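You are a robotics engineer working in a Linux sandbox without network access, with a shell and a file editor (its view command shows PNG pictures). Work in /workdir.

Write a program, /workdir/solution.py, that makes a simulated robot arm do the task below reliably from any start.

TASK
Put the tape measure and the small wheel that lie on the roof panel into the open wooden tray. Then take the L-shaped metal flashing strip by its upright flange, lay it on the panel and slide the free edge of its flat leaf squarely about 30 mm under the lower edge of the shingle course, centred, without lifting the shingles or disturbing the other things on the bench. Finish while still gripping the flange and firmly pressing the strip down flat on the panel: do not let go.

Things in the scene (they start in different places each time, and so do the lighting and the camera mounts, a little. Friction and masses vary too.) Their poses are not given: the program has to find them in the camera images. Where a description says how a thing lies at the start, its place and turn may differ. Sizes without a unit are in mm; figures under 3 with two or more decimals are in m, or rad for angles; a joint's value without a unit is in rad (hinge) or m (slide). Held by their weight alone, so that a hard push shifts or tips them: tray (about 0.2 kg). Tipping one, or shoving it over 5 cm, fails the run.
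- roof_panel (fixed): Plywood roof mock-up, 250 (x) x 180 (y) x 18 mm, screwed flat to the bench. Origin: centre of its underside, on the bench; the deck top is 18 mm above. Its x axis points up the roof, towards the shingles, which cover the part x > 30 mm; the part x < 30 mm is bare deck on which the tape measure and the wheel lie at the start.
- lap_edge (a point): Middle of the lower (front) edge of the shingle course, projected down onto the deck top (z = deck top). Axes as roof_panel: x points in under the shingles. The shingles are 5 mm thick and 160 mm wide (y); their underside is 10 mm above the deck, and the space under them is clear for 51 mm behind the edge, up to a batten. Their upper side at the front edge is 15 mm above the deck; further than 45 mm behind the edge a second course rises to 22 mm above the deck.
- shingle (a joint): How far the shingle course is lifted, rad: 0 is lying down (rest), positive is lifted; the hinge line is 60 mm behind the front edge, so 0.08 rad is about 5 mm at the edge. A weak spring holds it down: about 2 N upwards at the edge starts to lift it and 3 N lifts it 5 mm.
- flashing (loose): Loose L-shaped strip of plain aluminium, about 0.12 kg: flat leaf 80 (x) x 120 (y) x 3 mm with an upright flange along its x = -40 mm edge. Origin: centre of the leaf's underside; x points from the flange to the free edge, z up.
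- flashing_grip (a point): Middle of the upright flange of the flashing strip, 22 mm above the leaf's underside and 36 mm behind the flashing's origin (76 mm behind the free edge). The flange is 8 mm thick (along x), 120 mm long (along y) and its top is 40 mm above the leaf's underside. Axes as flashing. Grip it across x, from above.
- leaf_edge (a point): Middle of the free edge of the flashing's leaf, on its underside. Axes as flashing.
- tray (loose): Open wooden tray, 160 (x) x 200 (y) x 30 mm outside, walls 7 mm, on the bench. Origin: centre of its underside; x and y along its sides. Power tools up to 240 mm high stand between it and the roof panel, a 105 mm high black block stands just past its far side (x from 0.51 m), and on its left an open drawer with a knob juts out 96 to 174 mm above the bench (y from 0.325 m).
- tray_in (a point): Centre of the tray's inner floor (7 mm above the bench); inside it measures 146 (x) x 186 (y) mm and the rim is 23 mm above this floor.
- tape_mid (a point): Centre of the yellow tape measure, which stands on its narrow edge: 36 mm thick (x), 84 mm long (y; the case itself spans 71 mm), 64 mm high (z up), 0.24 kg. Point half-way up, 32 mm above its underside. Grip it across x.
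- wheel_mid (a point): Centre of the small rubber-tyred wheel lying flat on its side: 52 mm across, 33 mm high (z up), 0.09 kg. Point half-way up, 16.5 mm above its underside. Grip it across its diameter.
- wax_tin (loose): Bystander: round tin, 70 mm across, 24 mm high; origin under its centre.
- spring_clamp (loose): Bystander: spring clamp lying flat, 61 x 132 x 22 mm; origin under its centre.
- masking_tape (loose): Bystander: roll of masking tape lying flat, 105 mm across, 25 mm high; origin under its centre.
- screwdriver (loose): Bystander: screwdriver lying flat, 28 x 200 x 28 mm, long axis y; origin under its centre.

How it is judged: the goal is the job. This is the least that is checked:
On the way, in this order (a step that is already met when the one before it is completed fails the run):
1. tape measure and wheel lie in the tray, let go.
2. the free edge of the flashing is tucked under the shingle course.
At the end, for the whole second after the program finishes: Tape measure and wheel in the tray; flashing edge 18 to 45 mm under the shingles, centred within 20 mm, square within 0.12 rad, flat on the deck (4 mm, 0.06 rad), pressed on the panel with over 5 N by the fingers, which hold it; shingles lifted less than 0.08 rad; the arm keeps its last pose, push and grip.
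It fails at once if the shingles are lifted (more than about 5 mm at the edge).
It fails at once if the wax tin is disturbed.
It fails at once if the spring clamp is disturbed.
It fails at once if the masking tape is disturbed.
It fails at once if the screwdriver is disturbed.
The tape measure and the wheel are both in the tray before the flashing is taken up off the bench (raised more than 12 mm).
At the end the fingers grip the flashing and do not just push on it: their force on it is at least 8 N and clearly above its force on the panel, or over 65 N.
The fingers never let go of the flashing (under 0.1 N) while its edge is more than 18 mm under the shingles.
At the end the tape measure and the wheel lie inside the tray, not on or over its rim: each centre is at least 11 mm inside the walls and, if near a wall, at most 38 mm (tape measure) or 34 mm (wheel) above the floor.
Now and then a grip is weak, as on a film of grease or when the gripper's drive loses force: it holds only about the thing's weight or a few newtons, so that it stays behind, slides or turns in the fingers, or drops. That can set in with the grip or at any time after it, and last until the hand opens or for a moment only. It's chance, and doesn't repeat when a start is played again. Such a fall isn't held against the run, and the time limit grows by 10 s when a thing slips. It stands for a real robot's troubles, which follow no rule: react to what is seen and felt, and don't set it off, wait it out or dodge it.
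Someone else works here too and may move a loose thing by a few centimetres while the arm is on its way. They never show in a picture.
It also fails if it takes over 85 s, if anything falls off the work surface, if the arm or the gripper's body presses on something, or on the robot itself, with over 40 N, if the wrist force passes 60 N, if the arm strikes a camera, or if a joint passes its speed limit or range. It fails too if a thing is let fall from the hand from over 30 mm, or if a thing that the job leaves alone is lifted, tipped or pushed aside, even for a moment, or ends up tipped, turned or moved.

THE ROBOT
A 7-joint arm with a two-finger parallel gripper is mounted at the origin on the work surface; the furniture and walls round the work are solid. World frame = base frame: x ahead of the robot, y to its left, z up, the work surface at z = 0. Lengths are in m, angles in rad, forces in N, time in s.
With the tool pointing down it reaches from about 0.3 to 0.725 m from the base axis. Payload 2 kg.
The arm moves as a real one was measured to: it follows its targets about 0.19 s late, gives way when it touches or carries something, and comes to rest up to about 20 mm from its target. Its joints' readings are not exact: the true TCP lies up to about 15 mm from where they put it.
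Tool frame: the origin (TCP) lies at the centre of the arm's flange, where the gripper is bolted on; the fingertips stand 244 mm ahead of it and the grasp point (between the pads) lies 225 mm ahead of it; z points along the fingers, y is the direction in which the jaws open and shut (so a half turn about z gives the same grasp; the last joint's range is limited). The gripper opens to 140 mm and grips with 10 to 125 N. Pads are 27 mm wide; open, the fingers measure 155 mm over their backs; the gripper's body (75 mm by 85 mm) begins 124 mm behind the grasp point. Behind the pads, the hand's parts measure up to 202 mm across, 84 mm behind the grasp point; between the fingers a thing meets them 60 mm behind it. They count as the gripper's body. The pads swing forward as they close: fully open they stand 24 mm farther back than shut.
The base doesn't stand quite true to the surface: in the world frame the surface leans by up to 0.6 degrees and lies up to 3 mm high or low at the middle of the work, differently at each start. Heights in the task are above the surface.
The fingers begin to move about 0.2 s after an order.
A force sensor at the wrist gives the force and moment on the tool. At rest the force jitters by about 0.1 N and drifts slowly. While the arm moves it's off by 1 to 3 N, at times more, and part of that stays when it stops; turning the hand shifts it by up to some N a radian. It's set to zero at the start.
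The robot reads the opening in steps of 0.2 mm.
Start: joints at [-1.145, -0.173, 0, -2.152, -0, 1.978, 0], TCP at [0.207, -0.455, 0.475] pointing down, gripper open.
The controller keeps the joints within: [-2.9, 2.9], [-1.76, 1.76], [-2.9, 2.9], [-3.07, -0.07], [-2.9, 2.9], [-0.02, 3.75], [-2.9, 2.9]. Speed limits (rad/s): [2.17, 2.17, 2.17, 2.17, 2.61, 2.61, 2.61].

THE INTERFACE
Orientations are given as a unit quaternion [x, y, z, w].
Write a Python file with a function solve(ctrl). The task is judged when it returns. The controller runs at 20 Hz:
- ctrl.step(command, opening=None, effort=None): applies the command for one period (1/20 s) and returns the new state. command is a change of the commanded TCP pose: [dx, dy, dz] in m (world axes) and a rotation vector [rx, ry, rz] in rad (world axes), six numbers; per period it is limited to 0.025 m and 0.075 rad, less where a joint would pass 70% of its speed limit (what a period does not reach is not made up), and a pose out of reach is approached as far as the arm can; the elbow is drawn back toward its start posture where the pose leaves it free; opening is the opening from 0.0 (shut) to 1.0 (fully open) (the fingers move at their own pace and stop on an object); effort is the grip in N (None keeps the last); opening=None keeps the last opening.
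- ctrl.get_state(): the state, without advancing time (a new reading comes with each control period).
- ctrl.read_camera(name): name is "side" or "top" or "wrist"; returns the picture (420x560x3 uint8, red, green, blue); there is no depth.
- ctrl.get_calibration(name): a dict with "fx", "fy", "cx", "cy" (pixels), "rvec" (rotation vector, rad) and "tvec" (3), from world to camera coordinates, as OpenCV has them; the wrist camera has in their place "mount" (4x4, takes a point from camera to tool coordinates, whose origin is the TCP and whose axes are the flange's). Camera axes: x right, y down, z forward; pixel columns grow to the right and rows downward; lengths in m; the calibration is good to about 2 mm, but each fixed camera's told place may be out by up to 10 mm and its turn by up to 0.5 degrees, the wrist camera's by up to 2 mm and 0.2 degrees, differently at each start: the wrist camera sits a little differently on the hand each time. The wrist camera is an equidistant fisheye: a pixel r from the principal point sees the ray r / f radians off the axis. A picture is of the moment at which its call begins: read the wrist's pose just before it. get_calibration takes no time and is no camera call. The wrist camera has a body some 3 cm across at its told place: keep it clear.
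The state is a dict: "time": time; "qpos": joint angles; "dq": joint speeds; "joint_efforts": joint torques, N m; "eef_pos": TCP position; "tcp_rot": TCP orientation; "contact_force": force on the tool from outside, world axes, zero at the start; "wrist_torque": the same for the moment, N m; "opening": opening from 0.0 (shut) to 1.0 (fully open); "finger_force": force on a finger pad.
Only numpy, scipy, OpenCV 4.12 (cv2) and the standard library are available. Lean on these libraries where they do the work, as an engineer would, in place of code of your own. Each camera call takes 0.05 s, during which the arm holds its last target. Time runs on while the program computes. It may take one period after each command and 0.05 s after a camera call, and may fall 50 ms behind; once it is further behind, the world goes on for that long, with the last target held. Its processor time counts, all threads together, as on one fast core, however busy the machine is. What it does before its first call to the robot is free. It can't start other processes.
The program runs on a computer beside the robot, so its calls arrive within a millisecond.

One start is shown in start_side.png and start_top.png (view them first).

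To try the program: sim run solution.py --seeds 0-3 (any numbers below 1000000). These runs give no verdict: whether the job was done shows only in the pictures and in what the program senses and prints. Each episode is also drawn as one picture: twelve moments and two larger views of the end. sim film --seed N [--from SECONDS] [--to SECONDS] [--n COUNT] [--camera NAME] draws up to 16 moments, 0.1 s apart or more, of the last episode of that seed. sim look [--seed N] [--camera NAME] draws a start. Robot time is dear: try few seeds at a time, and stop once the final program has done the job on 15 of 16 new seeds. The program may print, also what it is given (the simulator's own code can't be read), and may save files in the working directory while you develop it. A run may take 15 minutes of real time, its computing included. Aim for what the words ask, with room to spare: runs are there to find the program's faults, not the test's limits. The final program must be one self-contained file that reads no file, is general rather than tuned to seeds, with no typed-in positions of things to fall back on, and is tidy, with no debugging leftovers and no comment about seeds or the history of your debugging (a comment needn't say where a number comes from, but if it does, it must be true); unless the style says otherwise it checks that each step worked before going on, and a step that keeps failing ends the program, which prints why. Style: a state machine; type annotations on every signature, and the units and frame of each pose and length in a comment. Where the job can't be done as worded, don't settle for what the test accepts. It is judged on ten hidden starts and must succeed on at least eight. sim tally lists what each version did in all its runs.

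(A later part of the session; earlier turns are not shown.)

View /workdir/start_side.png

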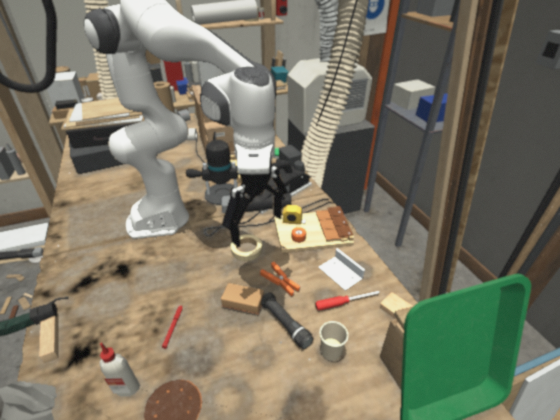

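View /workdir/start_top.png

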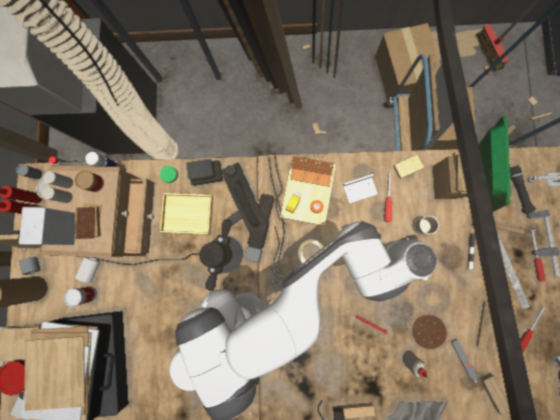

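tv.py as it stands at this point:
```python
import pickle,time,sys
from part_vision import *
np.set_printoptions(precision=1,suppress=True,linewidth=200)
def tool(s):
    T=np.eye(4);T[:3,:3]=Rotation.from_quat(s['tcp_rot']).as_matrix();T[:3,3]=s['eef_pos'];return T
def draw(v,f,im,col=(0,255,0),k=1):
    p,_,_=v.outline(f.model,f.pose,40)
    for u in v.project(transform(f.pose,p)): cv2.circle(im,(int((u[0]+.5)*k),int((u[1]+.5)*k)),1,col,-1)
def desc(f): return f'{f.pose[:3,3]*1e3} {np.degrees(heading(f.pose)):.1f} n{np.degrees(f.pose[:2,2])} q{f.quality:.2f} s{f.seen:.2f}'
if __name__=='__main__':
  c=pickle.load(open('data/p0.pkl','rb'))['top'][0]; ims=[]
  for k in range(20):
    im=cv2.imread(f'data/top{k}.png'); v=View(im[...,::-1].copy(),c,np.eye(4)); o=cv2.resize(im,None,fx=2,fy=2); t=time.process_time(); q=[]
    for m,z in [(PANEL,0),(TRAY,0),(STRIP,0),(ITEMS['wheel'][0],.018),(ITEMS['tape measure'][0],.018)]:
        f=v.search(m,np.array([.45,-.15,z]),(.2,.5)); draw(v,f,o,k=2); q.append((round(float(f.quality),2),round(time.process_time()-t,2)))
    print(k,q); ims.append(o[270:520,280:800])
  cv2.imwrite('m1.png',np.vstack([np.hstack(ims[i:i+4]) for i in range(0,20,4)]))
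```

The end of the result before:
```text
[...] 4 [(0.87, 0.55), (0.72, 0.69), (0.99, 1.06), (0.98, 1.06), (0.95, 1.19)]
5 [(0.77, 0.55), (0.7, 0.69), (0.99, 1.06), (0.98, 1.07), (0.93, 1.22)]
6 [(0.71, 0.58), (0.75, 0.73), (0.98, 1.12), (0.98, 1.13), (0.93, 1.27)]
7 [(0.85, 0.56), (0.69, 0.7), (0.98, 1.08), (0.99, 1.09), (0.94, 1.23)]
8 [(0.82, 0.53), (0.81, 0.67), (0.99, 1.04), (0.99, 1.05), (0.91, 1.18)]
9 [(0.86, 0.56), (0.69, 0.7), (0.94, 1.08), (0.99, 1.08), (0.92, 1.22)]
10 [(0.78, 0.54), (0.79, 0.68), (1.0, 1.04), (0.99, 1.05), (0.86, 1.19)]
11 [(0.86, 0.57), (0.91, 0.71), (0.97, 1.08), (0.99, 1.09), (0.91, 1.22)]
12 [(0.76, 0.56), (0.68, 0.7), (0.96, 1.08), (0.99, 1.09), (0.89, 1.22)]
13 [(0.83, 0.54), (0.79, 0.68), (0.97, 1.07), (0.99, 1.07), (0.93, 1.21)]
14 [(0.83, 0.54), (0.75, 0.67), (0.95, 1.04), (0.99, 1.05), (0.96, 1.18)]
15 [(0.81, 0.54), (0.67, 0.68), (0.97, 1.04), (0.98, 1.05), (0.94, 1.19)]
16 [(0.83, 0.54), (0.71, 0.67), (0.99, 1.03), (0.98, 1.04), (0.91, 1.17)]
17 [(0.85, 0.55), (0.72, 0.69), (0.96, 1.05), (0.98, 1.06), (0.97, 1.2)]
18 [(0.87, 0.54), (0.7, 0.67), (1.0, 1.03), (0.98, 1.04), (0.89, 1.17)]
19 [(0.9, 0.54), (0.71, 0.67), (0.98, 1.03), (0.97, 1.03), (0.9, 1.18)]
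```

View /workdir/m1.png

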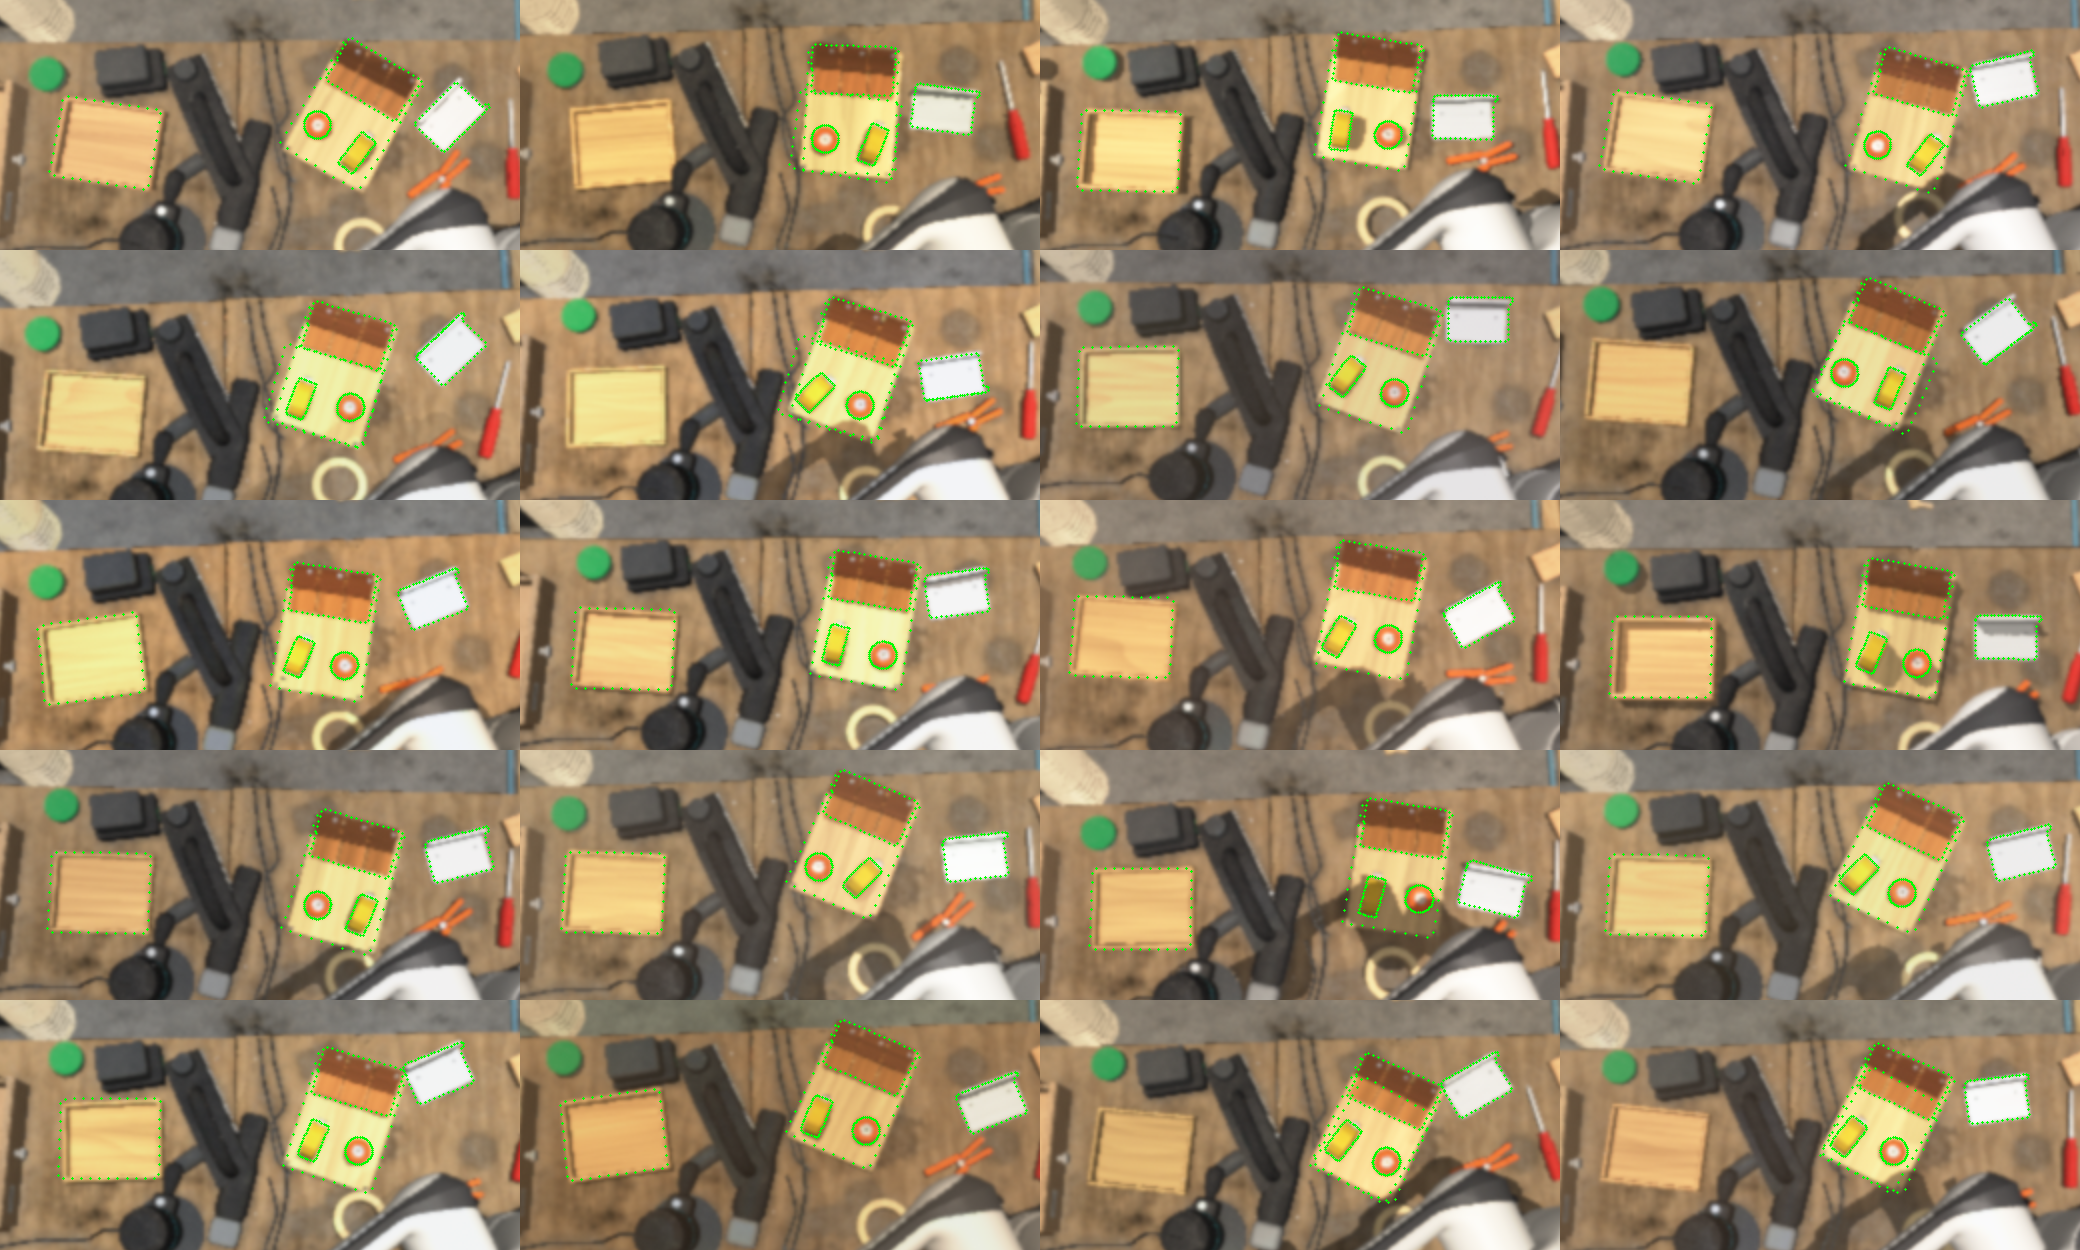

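```bash
cd /workdir; cat > tv2.py <<'E'
from tv import *
for k in range(2):
    cal,log,pics=pickle.load(open(f'data/p1_{k}.pkl','rb'))
    v=View(pics[0][2],cal['top'],np.eye(4)); W=ITEMS['wheel'][0]; T=ITEMS['tape measure'][0]
    rough={n:v.search(m,np.array([.45,y,z]),(.2,r)) for n,m,z,y,r in [('panel',PANEL,0,-.15,.5),('tray',TRAY,0,.2,.12),('strip',STRIP,0,-.15,.5),('wheel',W,.018,-.15,.5),('tape',T,.018,-.15,.5)]}
    out={n:[f'top {desc(f)}'] for n,f in rough.items()}; ims=[]
    for j,(n,s,im) in enumerate(pics):
        if n!='wrist' or j==2: continue
        t=time.process_time();v=View(im,cal['wrist'],tool(s)); o=im[...,::-1].copy();tv=time.process_time()-t
        for n,r in rough.items():
            if np.linalg.norm(r.pose[:2,3]-s['eef_pos'][:2])>.26: continue
            t=time.process_time()
            f=v.search(r.model,r.pose[:3,3],(.05,.05),heading(r.pose)+np.arange(-3,4)*.1); t1=time.process_time()-t
            f=v.refine(r.model,f.pose,ANY_HEIGHT); t2=time.process_time()-t; draw(v,f,o)
            g=v.refine(r.model,f.pose,ANY_POSE)
            h=v.refine(r.model,f.pose@make_pose([0,0,0],np.pi),ANY_HEIGHT)
            out[n].append(f'{j} {desc(f)} | {desc(g)} flip {h.quality:.2f} t {tv:.3f} {t1:.3f} {t2:.3f}')
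        ims.append(o)
    for n in out: print(n); print('\n'.join(out[n]))
    ims.append(ims[0]*0)
    cv2.imwrite(f'm{k+1}.png',np.vstack([np.hstack(ims[i:i+3]) for i in range(0,12,3)]))
E
python3 tv2.py
```

View /workdir/m2.png

```text
panel
top [ 480. -276.    0.] -32.3 n[0. 0.] q0.82 s1.00
3 [ 474.5 -294.5    7.3] -29.3 n[ 0. -0.] q0.84 s1.00 | [ 474.2 -294.4    8.3] -29.4 n[1.2 0.4] q0.85 s1.00 flip 0.35 t 0.004 0.012 0.016
4 [ 475.4 -292.2   10.4] -29.2 n[-0.  0.] q0.87 s0.63 | [ 475.5 -292.3   10.1] -29.3 n[-0.   0.4] q0.87 s0.63 flip 0.28 t 0.003 0.011 0.015
5 [ 476.  -290.5   10.8] -29.3 n[-0.  0.] q0.87 s0.35 | [ 476.4 -290.5   12.1] -29.1 n[-2.1  1.6] q0.95 s0.35 flip 0.30 t 0.003 0.011 0.016
6 [ 474.  -295.2   10.1] -29.4 n[0. 0.] q0.97 s0.61 | [ 474.  -295.3   10.1] -29.5 n[0.4 0.9] q0.97 s0.62 flip 0.36 t 0.003 0.011 0.015
11 [ 474.2 -295.1    7.4] -29.4 n[ 0. -0.] q0.85 s0.95 | [ 473.9 -295.     8. ] -29.7 n[1.6 0.5] q0.85 s0.95 flip 0.35 t 0.004 0.011 0.015
12 [ 474.  -292.     5.5] -29.3 n[0. 0.] q0.82 s0.88 | [ 473.9 -292.1    5.8] -29.3 n[0.5 0.6] q0.85 s0.87 flip 0.35 t 0.004 0.012 0.016
13 [ 474.7 -290.5    5.8] -29.2 n[0. 0.] q0.82 s0.81 | [ 474.6 -290.5    6.2] -29.2 n[0.5 0.4] q0.83 s0.81 flip 0.35 t 0.003 0.012 0.015
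14 [ 474.3 -291.5    5.3] -29.3 n[0. 0.] q0.84 s0.84 | [ 474.2 -291.5    5.6] -29.3 n[0.4 0.4] q0.85 s0.84 flip 0.36 t 0.003 0.012 0.016
15 [ 476.  -290.2    9.6] -29.0 n[ 0. -0.] q0.79 s0.86 | [ 475.8 -290.1   10.5] -29.1 n[ 0.5 -0.1] q0.79 s0.86 flip 0.26 t 0.003 0.012 0.016
tray
top [424. 214.   0.] 171.3 n[0. 0.] q0.82 s1.00
7 [427.  190.2 -27.7] 170.4 n[0. 0.] q0.95 s0.91 | [427.  190.  -28.5] 170.4 n[0.3 0.7] q0.96 s0.91 flip 0.96 t 0.003 0.006 0.008
10 [423.6 186.6  10.7] 170.7 n[-0. -0.] q0.66 s0.73 | [422.2 186.   14.3] 170.7 n[ 2.2 -0.8] q0.63 s0.73 flip 0.66 t 0.003 0.006 0.008
strip
top [ 476. -472.    0.] 44.7 n[0. 0.] q0.96 s1.00
3 [ 470.1 -486.    18.9] 44.5 n[-0.  0.] q0.75 s0.72 | [ 469.5 -484.9   22. ] 44.4 n[1.  0.1] q0.75 s0.72 flip 0.99 t 0.004 0.008 0.011
4 [ 423.  -433.9    1.2] 57.1 n[ 0. -0.] q0.23 s0.58 | [ 429.8 -439.9   -0.5] 57.0 n[ 0.9 -0.3] q0.25 s0.56 flip 0.16 t 0.003 0.007 0.010
5 [ 427.5 -426.5   10. ] 55.1 n[ 0. -0.] q0.30 s0.60 | [ 431.5 -428.7   10.4] 54.7 n[ 1.  -0.6] q0.32 s0.59 flip 0.21 t 0.003 0.007 0.010
6 [ 479.9 -507.3  -36.1] 44.2 n[0. 0.] q0.69 s0.81 | [ 479.  -513.2  -46.6] 43.6 n[3.3 1.5] q0.80 s0.83 flip 0.94 t 0.003 0.007 0.010
11 [ 474.3 -500.8  -32.2] 43.2 n[0. 0.] q0.75 s0.69 | [ 473.9 -503.6  -39.4] 43.8 n[2.9 3.1] q0.85 s0.67 flip 0.96 t 0.004 0.007 0.010
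12 [ 471.6 -485.3   14.7] 44.5 n[-0.  0.] q0.66 s0.86 | [ 471.3 -485.6   13.7] 44.6 n[0.4 2.7] q0.68 s0.86 flip 0.97 t 0.004 0.008 0.011
13 [ 472.9 -484.3   13.1] 44.7 n[-0.  0.] q0.63 s0.83 | [ 471.9 -485.1    8.6] 45.2 n[-1.3  6.4] q0.65 s0.82 flip 0.96 t 0.003 0.007 0.010
14 [ 464.2 -491.2  -47.1] 44.5 n[0. 0.] q0.96 s0.75 | [ 463.8 -491.6  -48.5] 44.4 n[0.5 0.1] q0.99 s0.73 flip 0.98 t 0.003 0.008 0.011
15 [ 482.1 -496.3  -28.9] 44.6 n[0. 0.] q0.70 s1.00 | [ 480.4 -493.7  -12. ] 44.7 n[-1.6 11. ] q0.72 s1.00 flip 0.98 t 0.003 0.008 0.011
wheel
top [ 456. -208.   18.] 0.0 n[0. 0.] q0.98 s1.00
3 [ 451.9 -223.7   21.6] -10.7 n[-0.  0.] q0.99 s1.00 | [ 452.1 -223.9   21.8] -10.0 n[-0.5  0.5] q0.99 s1.00 flip 0.99 t 0.004 0.007 0.010
4 [ 453.3 -222.2   23.4] -13.0 n[0. 0.] q0.99 s1.00 | [ 453.2 -222.7   23.7] -12.9 n[0.2 1.6] q0.99 s1.00 flip 0.99 t 0.003 0.005 0.008
5 [ 453.8 -220.6   24.6] 4.5 n[0. 0.] q0.99 s0.86 | [ 453.6 -220.7   24.5] 5.3 n[ 1.1 -0. ] q0.99 s0.86 flip 0.99 t 0.003 0.005 0.008
6 [ 452.9 -225.5   17.8] -12.6 n[-0.  0.] q0.99 s1.00 | [ 452.9 -225.8   18.5] -13.1 n[-0.6  0.9] q0.99 s1.00 flip 0.99 t 0.003 0.005 0.008
11 [ 451.6 -224.8   20.9] -11.5 n[-0.  0.] q0.99 s1.00 | [ 451.8 -225.    21.1] -10.1 n[-0.6  0.6] q0.99 s1.00 flip 0.99 t 0.004 0.006 0.008
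12 [ 450.6 -219.8   16.9] 12.5 n[ 0. -0.] q0.99 s0.53 | [ 450.2 -219.5   16.1] 10.7 n[ 1.  -0.2] q0.99 s0.52 flip 0.99 t 0.004 0.006 0.008
13 [ 502. -222.   18.] 5.7 n[0. 0.] q0.00 s0.33 | [ 502. -222.   18.] 5.7 n[0. 0.] q0.00 s0.33 flip 0.00 t 0.003 0.006 0.008
14 [ 451.2 -220.    18.4] 12.9 n[-0. -0.] q0.99 s0.23 | [ 451.  -219.8   18. ] 12.7 n[ 0.1 -0.2] q1.00 s0.22 flip 0.99 t 0.003 0.005 0.008
15 [ 453.  -219.6   24.6] -2.8 n[-0.  0.] q0.97 s0.33 | [ 452.8 -220.9   29.3] -1.0 n[-1.7  1. ] q0.99 s0.33 flip 0.98 t 0.003 0.006 0.008
tape
top [ 400. -284.   18.] 52.1 n[0. 0.] q0.92 s1.00
3 [ 396.8 -299.3   11.1] 54.4 n[-0. -0.] q0.94 s1.00 | [ 397.2 -299.1    6.3] 54.3 n[-0.8 -0.9] q0.98 s1.00 flip 0.94 t 0.004 0.006 0.008
4 [ 398.9 -300.2   13.3] 54.3 n[-0. -0.] q0.92 s0.84 | [ 399.4 -300.4    8.9] 54.6 n[-0.2 -1.6] q0.96 s0.84 flip 0.92 t 0.003 0.005 0.008
5 [ 400.1 -298.    18.3] 54.5 n[-0. -0.] q0.93 s0.72 | [ 400.3 -298.2   15. ] 54.7 n[ 0.3 -1.6] q0.95 s0.77 flip 0.93 t 0.003 0.005 0.008
6 [ 397.5 -304.     4.3] 53.9 n[-0. -0.] q0.84 s1.00 | [ 398.4 -304.1    3. ] 54.0 n[-1.8  0.4] q0.85 s1.00 flip 0.84 t 0.003 0.005 0.008
11 [ 396.  -301.     7.5] 54.4 n[0. 0.] q0.95 s1.00 | [ 396.9 -301.9    6.3] 54.4 n[-1.4  1.1] q0.96 s1.00 flip 0.96 t 0.004 0.006 0.008
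12 [ 394.9 -294.6   17.4] 54.1 n[ 0. -0.] q0.96 s1.00 | [ 395.  -294.4   19. ] 54.1 n[ 1.6 -1.5] q0.97 s1.00 flip 0.96 t 0.004 0.006 0.008
13 [ 395.8 -293.5   21.9] 54.5 n[-0. -0.] q0.97 s0.58 | [ 396.2 -293.4   22.2] 54.2 n[-0.7  0.2] q0.97 s0.58 flip 0.97 t 0.003 0.007 0.009
14 [ 395.7 -294.5   21.5] 54.0 n[-0. -0.] q0.94 s0.75 | [ 395.7 -293.3   20.7] 53.8 n[ 2.2 -2.8] q0.96 s0.77 flip 0.94 t 0.003 0.005 0.008
15 [ 398.7 -293.9   14.6] 54.6 n[0. 0.] q0.90 s1.00 | [ 398.4 -294.7   11.2] 54.6 n[0.7 1.4] q0.98 s1.00 flip 0.90 t 0.003 0.006 0.008
panel
top [ 444. -244.    0.] -9.9 n[0. 0.] q0.83 s1.00
3 [ 453.4 -278.6    3.7] -7.9 n[0. 0.] q0.81 s0.97 | [ 453.1 -278.8    4. ] -8.2 n[1.1 1.8] q0.82 s0.97 flip 0.28 t 0.003 0.013 0.017
4 [ 455.1 -276.9    6.1] -7.9 n[0. 0.] q0.81 s0.75 | [ 454.9 -277.     5.8] -8.1 n[1.2 1.7] q0.83 s0.75 flip 0.27 t 0.003 0.012 0.016
5 [ 455.7 -275.2    6.8] -7.8 n[0. 0.] q0.72 s0.61 | [ 455.5 -275.4    6.7] -7.9 n[1.1 1. ] q0.74 s0.61 flip 0.20 t 0.003 0.011 0.015
6 [ 453.6 -279.7    5.3] -8.0 n[0. 0.] q0.84 s0.80 | [ 453.5 -280.     5. ] -8.4 n[1.2 1.7] q0.85 s0.80 flip 0.31 t 0.003 0.012 0.017
11 [ 452.8 -279.     3.6] -8.0 n[0. 0.] q0.84 s0.96 | [ 452.7 -279.2    3.8] -8.3 n[0.7 1.9] q0.86 s0.96 flip 0.31 t 0.003 0.012 0.016
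12 [ 452.4 -275.1    2.4] -7.9 n[0. 0.] q0.83 s0.85 | [ 452.2 -275.6    2.4] -7.9 n[0.6 1.3] q0.86 s0.86 flip 0.29 t 0.003 0.012 0.016
13 [ 452.9 -273.7    3.3] -7.6 n[0. 0.] q0.83 s0.66 | [ 452.8 -274.3    2.7] -7.8 n[0.7 1.5] q0.85 s0.66 flip 0.35 t 0.003 0.012 0.016
14 [ 452.5 -274.6    4.3] -7.7 n[ 0. -0.] q0.85 s0.71 | [ 452.5 -274.4    4.4] -7.6 n[ 0.  -0.4] q0.84 s0.71 flip 0.32 t 0.003 0.013 0.017
15 [ 457.1 -274.2    5.6] -7.7 n[0. 0.] q0.88 s0.71 | [ 456.9 -274.5    5.9] -7.9 n[1.1 1.6] q0.90 s0.73 flip 0.28 t 0.004 0.012 0.016
tray
top [392. 202.   0.] 0.0 n[0. 0.] q0.78 s1.00
7 [409.  178.8   3.4] 3.0 n[-0.  0.] q0.96 s0.94 | [409.1 178.6   3.2] 2.9 n[-0.2  0.7] q0.96 s0.94 flip 0.96 t 0.003 0.006 0.009
10 [406.2 200.8   3.5] 3.5 n[-0.  0.] q0.65 s0.80 | [406.4 200.7   3.1] 3.5 n[-0.7 -0.2] q0.65 s0.80 flip 0.65 t 0.003 0.007 0.009
strip
top [ 444. -432.    0.] 171.3 n[0. 0.] q0.98 s1.00
3 [ 447.2 -459.2   12.6] 172.4 n[-0.  0.] q0.96 s1.00 | [ 447.2 -459.8   11.1] 172.1 n[0.7 1.3] q0.97 s1.00 flip 0.70 t 0.003 0.007 0.010
4 [ 449.1 -456.3   14.3] 172.5 n[0. 0.] q0.99 s0.35 | [ 449.1 -456.3   14.6] 172.4 n[-0.5  0.5] q1.00 s0.36 flip 0.79 t 0.003 0.009 0.012
5 [ 450.2 -455.4   13.1] 172.6 n[-0.  0.] q0.99 s0.35 | [ 450.2 -455.1   13.3] 172.6 n[-0.2  0.4] q1.00 s0.35 flip 0.77 t 0.003 0.008 0.011
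6 [ 446.8 -459.5   14.4] 172.3 n[0. 0.] q0.97 s0.82 | [ 446.9 -460.3   12.5] 172.1 n[0.7 1.2] q0.98 s0.82 flip 0.76 t 0.003 0.008 0.011
11 [ 446.4 -459.1   13.3] 172.2 n[0. 0.] q0.99 s0.72 | [ 446.4 -459.1   13.7] 172.1 n[0.1 0.5] q0.99 s0.72 flip 0.76 t 0.003 0.007 0.010
12 [ 447.6 -456.6   11.8] 172.1 n[-0.  0.] q0.99 s0.93 | [ 447.5 -456.7   11.2] 172.2 n[0.1 1.3] q0.99 s0.93 flip 0.80 t 0.003 0.008 0.012
13 [ 448.3 -455.4    9.8] 172.3 n[0. 0.] q0.98 s0.83 | [ 448.2 -455.5    8.6] 172.3 n[1.2 1.6] q0.99 s0.85 flip 0.49 t 0.003 0.008 0.011
14 [ 447.8 -456.4   10.7] 172.2 n[0. 0.] q0.98 s0.93 | [ 447.7 -456.5    9.5] 172.2 n[0.7 1.7] q0.99 s0.93 flip 0.79 t 0.003 0.009 0.012
15 [ 451.6 -456.    10.1] 172.7 n[-0.  0.] q0.96 s0.99 | [ 451.7 -456.5    8.8] 172.2 n[0.9 1.7] q0.97 s0.99 flip 0.76 t 0.004 0.008 0.011
wheel
top [ 388. -196.   18.] 0.0 n[0. 0.] q0.99 s1.00
3 [ 396.3 -223.2   19.7] -8.3 n[0. 0.] q1.00 s1.00 | [ 396.2 -223.2   19.5] -6.2 n[0.2 0.3] q1.00 s1.00 flip 1.00 t 0.003 0.006 0.008
4 [ 397.4 -221.9   20.5] -18.6 n[-0.  0.] q1.00 s1.00 | [ 397.4 -222.1   20.6] -19.8 n[0.1 0.4] q1.00 s1.00 flip 1.00 t 0.003 0.006 0.009
5 [ 397.9 -220.5   21.7] 17.8 n[-0.  0.] q1.00 s1.00 | [ 398.  -220.6   21.7] 18.2 n[-0.3  0.3] q1.00 s1.00 flip 1.00 t 0.003 0.006 0.009
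6 [ 396.6 -224.5   15.8] -15.1 n[-0.  0.] q0.99 s1.00 | [ 396.7 -224.5   15.4] -12.8 n[-0.2 -0.1] q0.99 s1.00 flip 0.99 t 0.003 0.006 0.008
11 [ 395.8 -223.4   16.5] -6.8 n[0. 0.] q0.99 s1.00 | [ 395.5 -223.5   16.2] -8.3 n[0.7 0.3] q1.00 s1.00 flip 0.99 t 0.003 0.006 0.008
15 [ 399.5 -218.7   22.7] -15.3 n[-0.  0.] q0.99 s1.00 | [ 399.6 -218.9   22.6] -13.1 n[-0.1  0.6] q0.99 s1.00 flip 0.99 t 0.004 0.006 0.009
tape
top [ 376. -288.   18.] 67.0 n[0. 0.] q0.95 s1.00
3 [ 382.1 -318.1    6.4] 68.2 n[0. 0.] q0.87 s1.00 | [ 381.7 -319.1    7.2] 68.3 n[0.5 1.2] q0.92 s1.00 flip 0.88 t 0.003 0.006 0.008
4 [ 384.  -319.6    8.5] 68.4 n[-0. -0.] q0.90 s1.00 | [ 384.1 -320.     4.9] 68.2 n[-0.  -1.5] q0.93 s1.00 flip 0.89 t 0.003 0.006 0.008
5 [ 385.3 -317.6   13.8] 68.2 n[-0. -0.] q0.91 s0.92 | [ 385.2 -318.7    8.8] 68.0 n[ 0.6 -2.1] q0.95 s0.92 flip 0.91 t 0.003 0.006 0.009
6 [ 382.9 -322.2    2.4] 68.2 n[-0. -0.] q0.84 s1.00 | [ 383.4 -322.7   -1.7] 68.4 n[-1.4 -0.3] q0.88 s1.00 flip 0.85 t 0.003 0.006 0.008
11 [ 381.7 -318.6    5.9] 68.0 n[0. 0.] q0.82 s1.00 | [ 381.8 -319.6    6.6] 68.2 n[-0.1  1.4] q0.85 s1.00 flip 0.83 t 0.003 0.006 0.009
12 [ 380.1 -312.1   16.6] 68.2 n[ 0. -0.] q0.96 s1.00 | [ 379.9 -312.    18.9] 68.2 n[ 3.  -1.4] q0.98 s1.00 flip 0.96 t 0.003 0.006 0.008
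13 [ 380.9 -311.1   20.9] 68.4 n[-0. -0.] q0.91 s0.77 | [ 380.  -310.3   20.9] 68.1 n[ 5.4 -2.6] q0.96 s0.77 flip 0.91 t 0.003 0.006 0.009
14 [ 380.3 -311.7   17. ] 68.2 n[ 0. -0.] q0.95 s0.97 | [ 380.  -311.5   19.5] 68.1 n[ 4.3 -1.9] q0.97 s0.97 flip 0.95 t 0.003 0.006 0.008
15 [ 386.1 -312.1   15.3] 68.4 n[0. 0.] q0.84 s1.00 | [ 384.9 -311.1   17.2] 68.6 n[ 0.9 -0.9] q0.88 s1.00 flip 0.85 t 0.004 0.006 0.008
```

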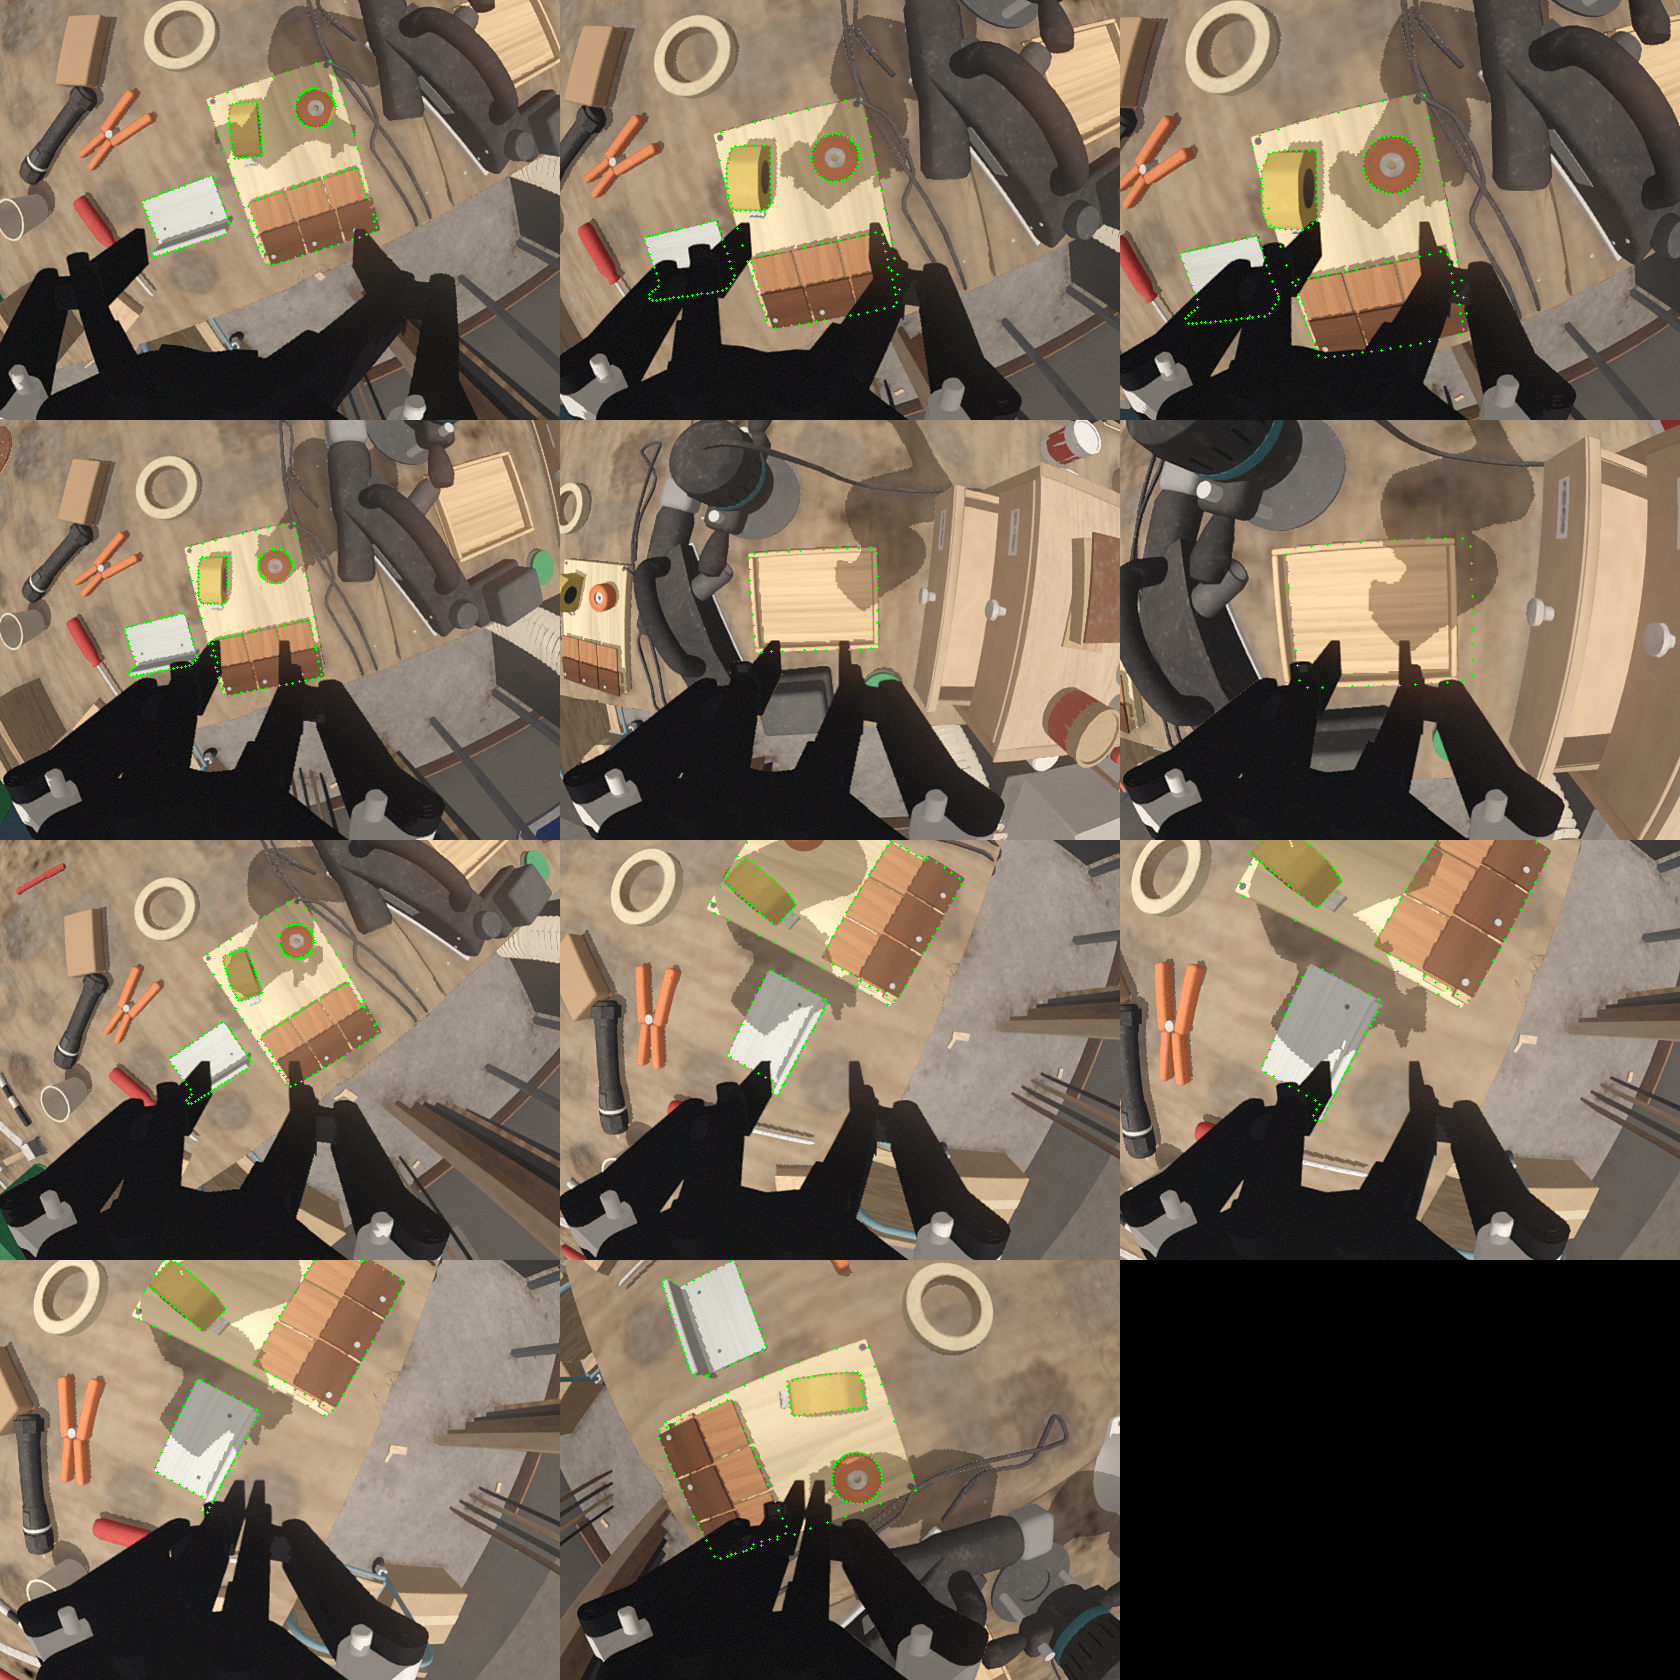

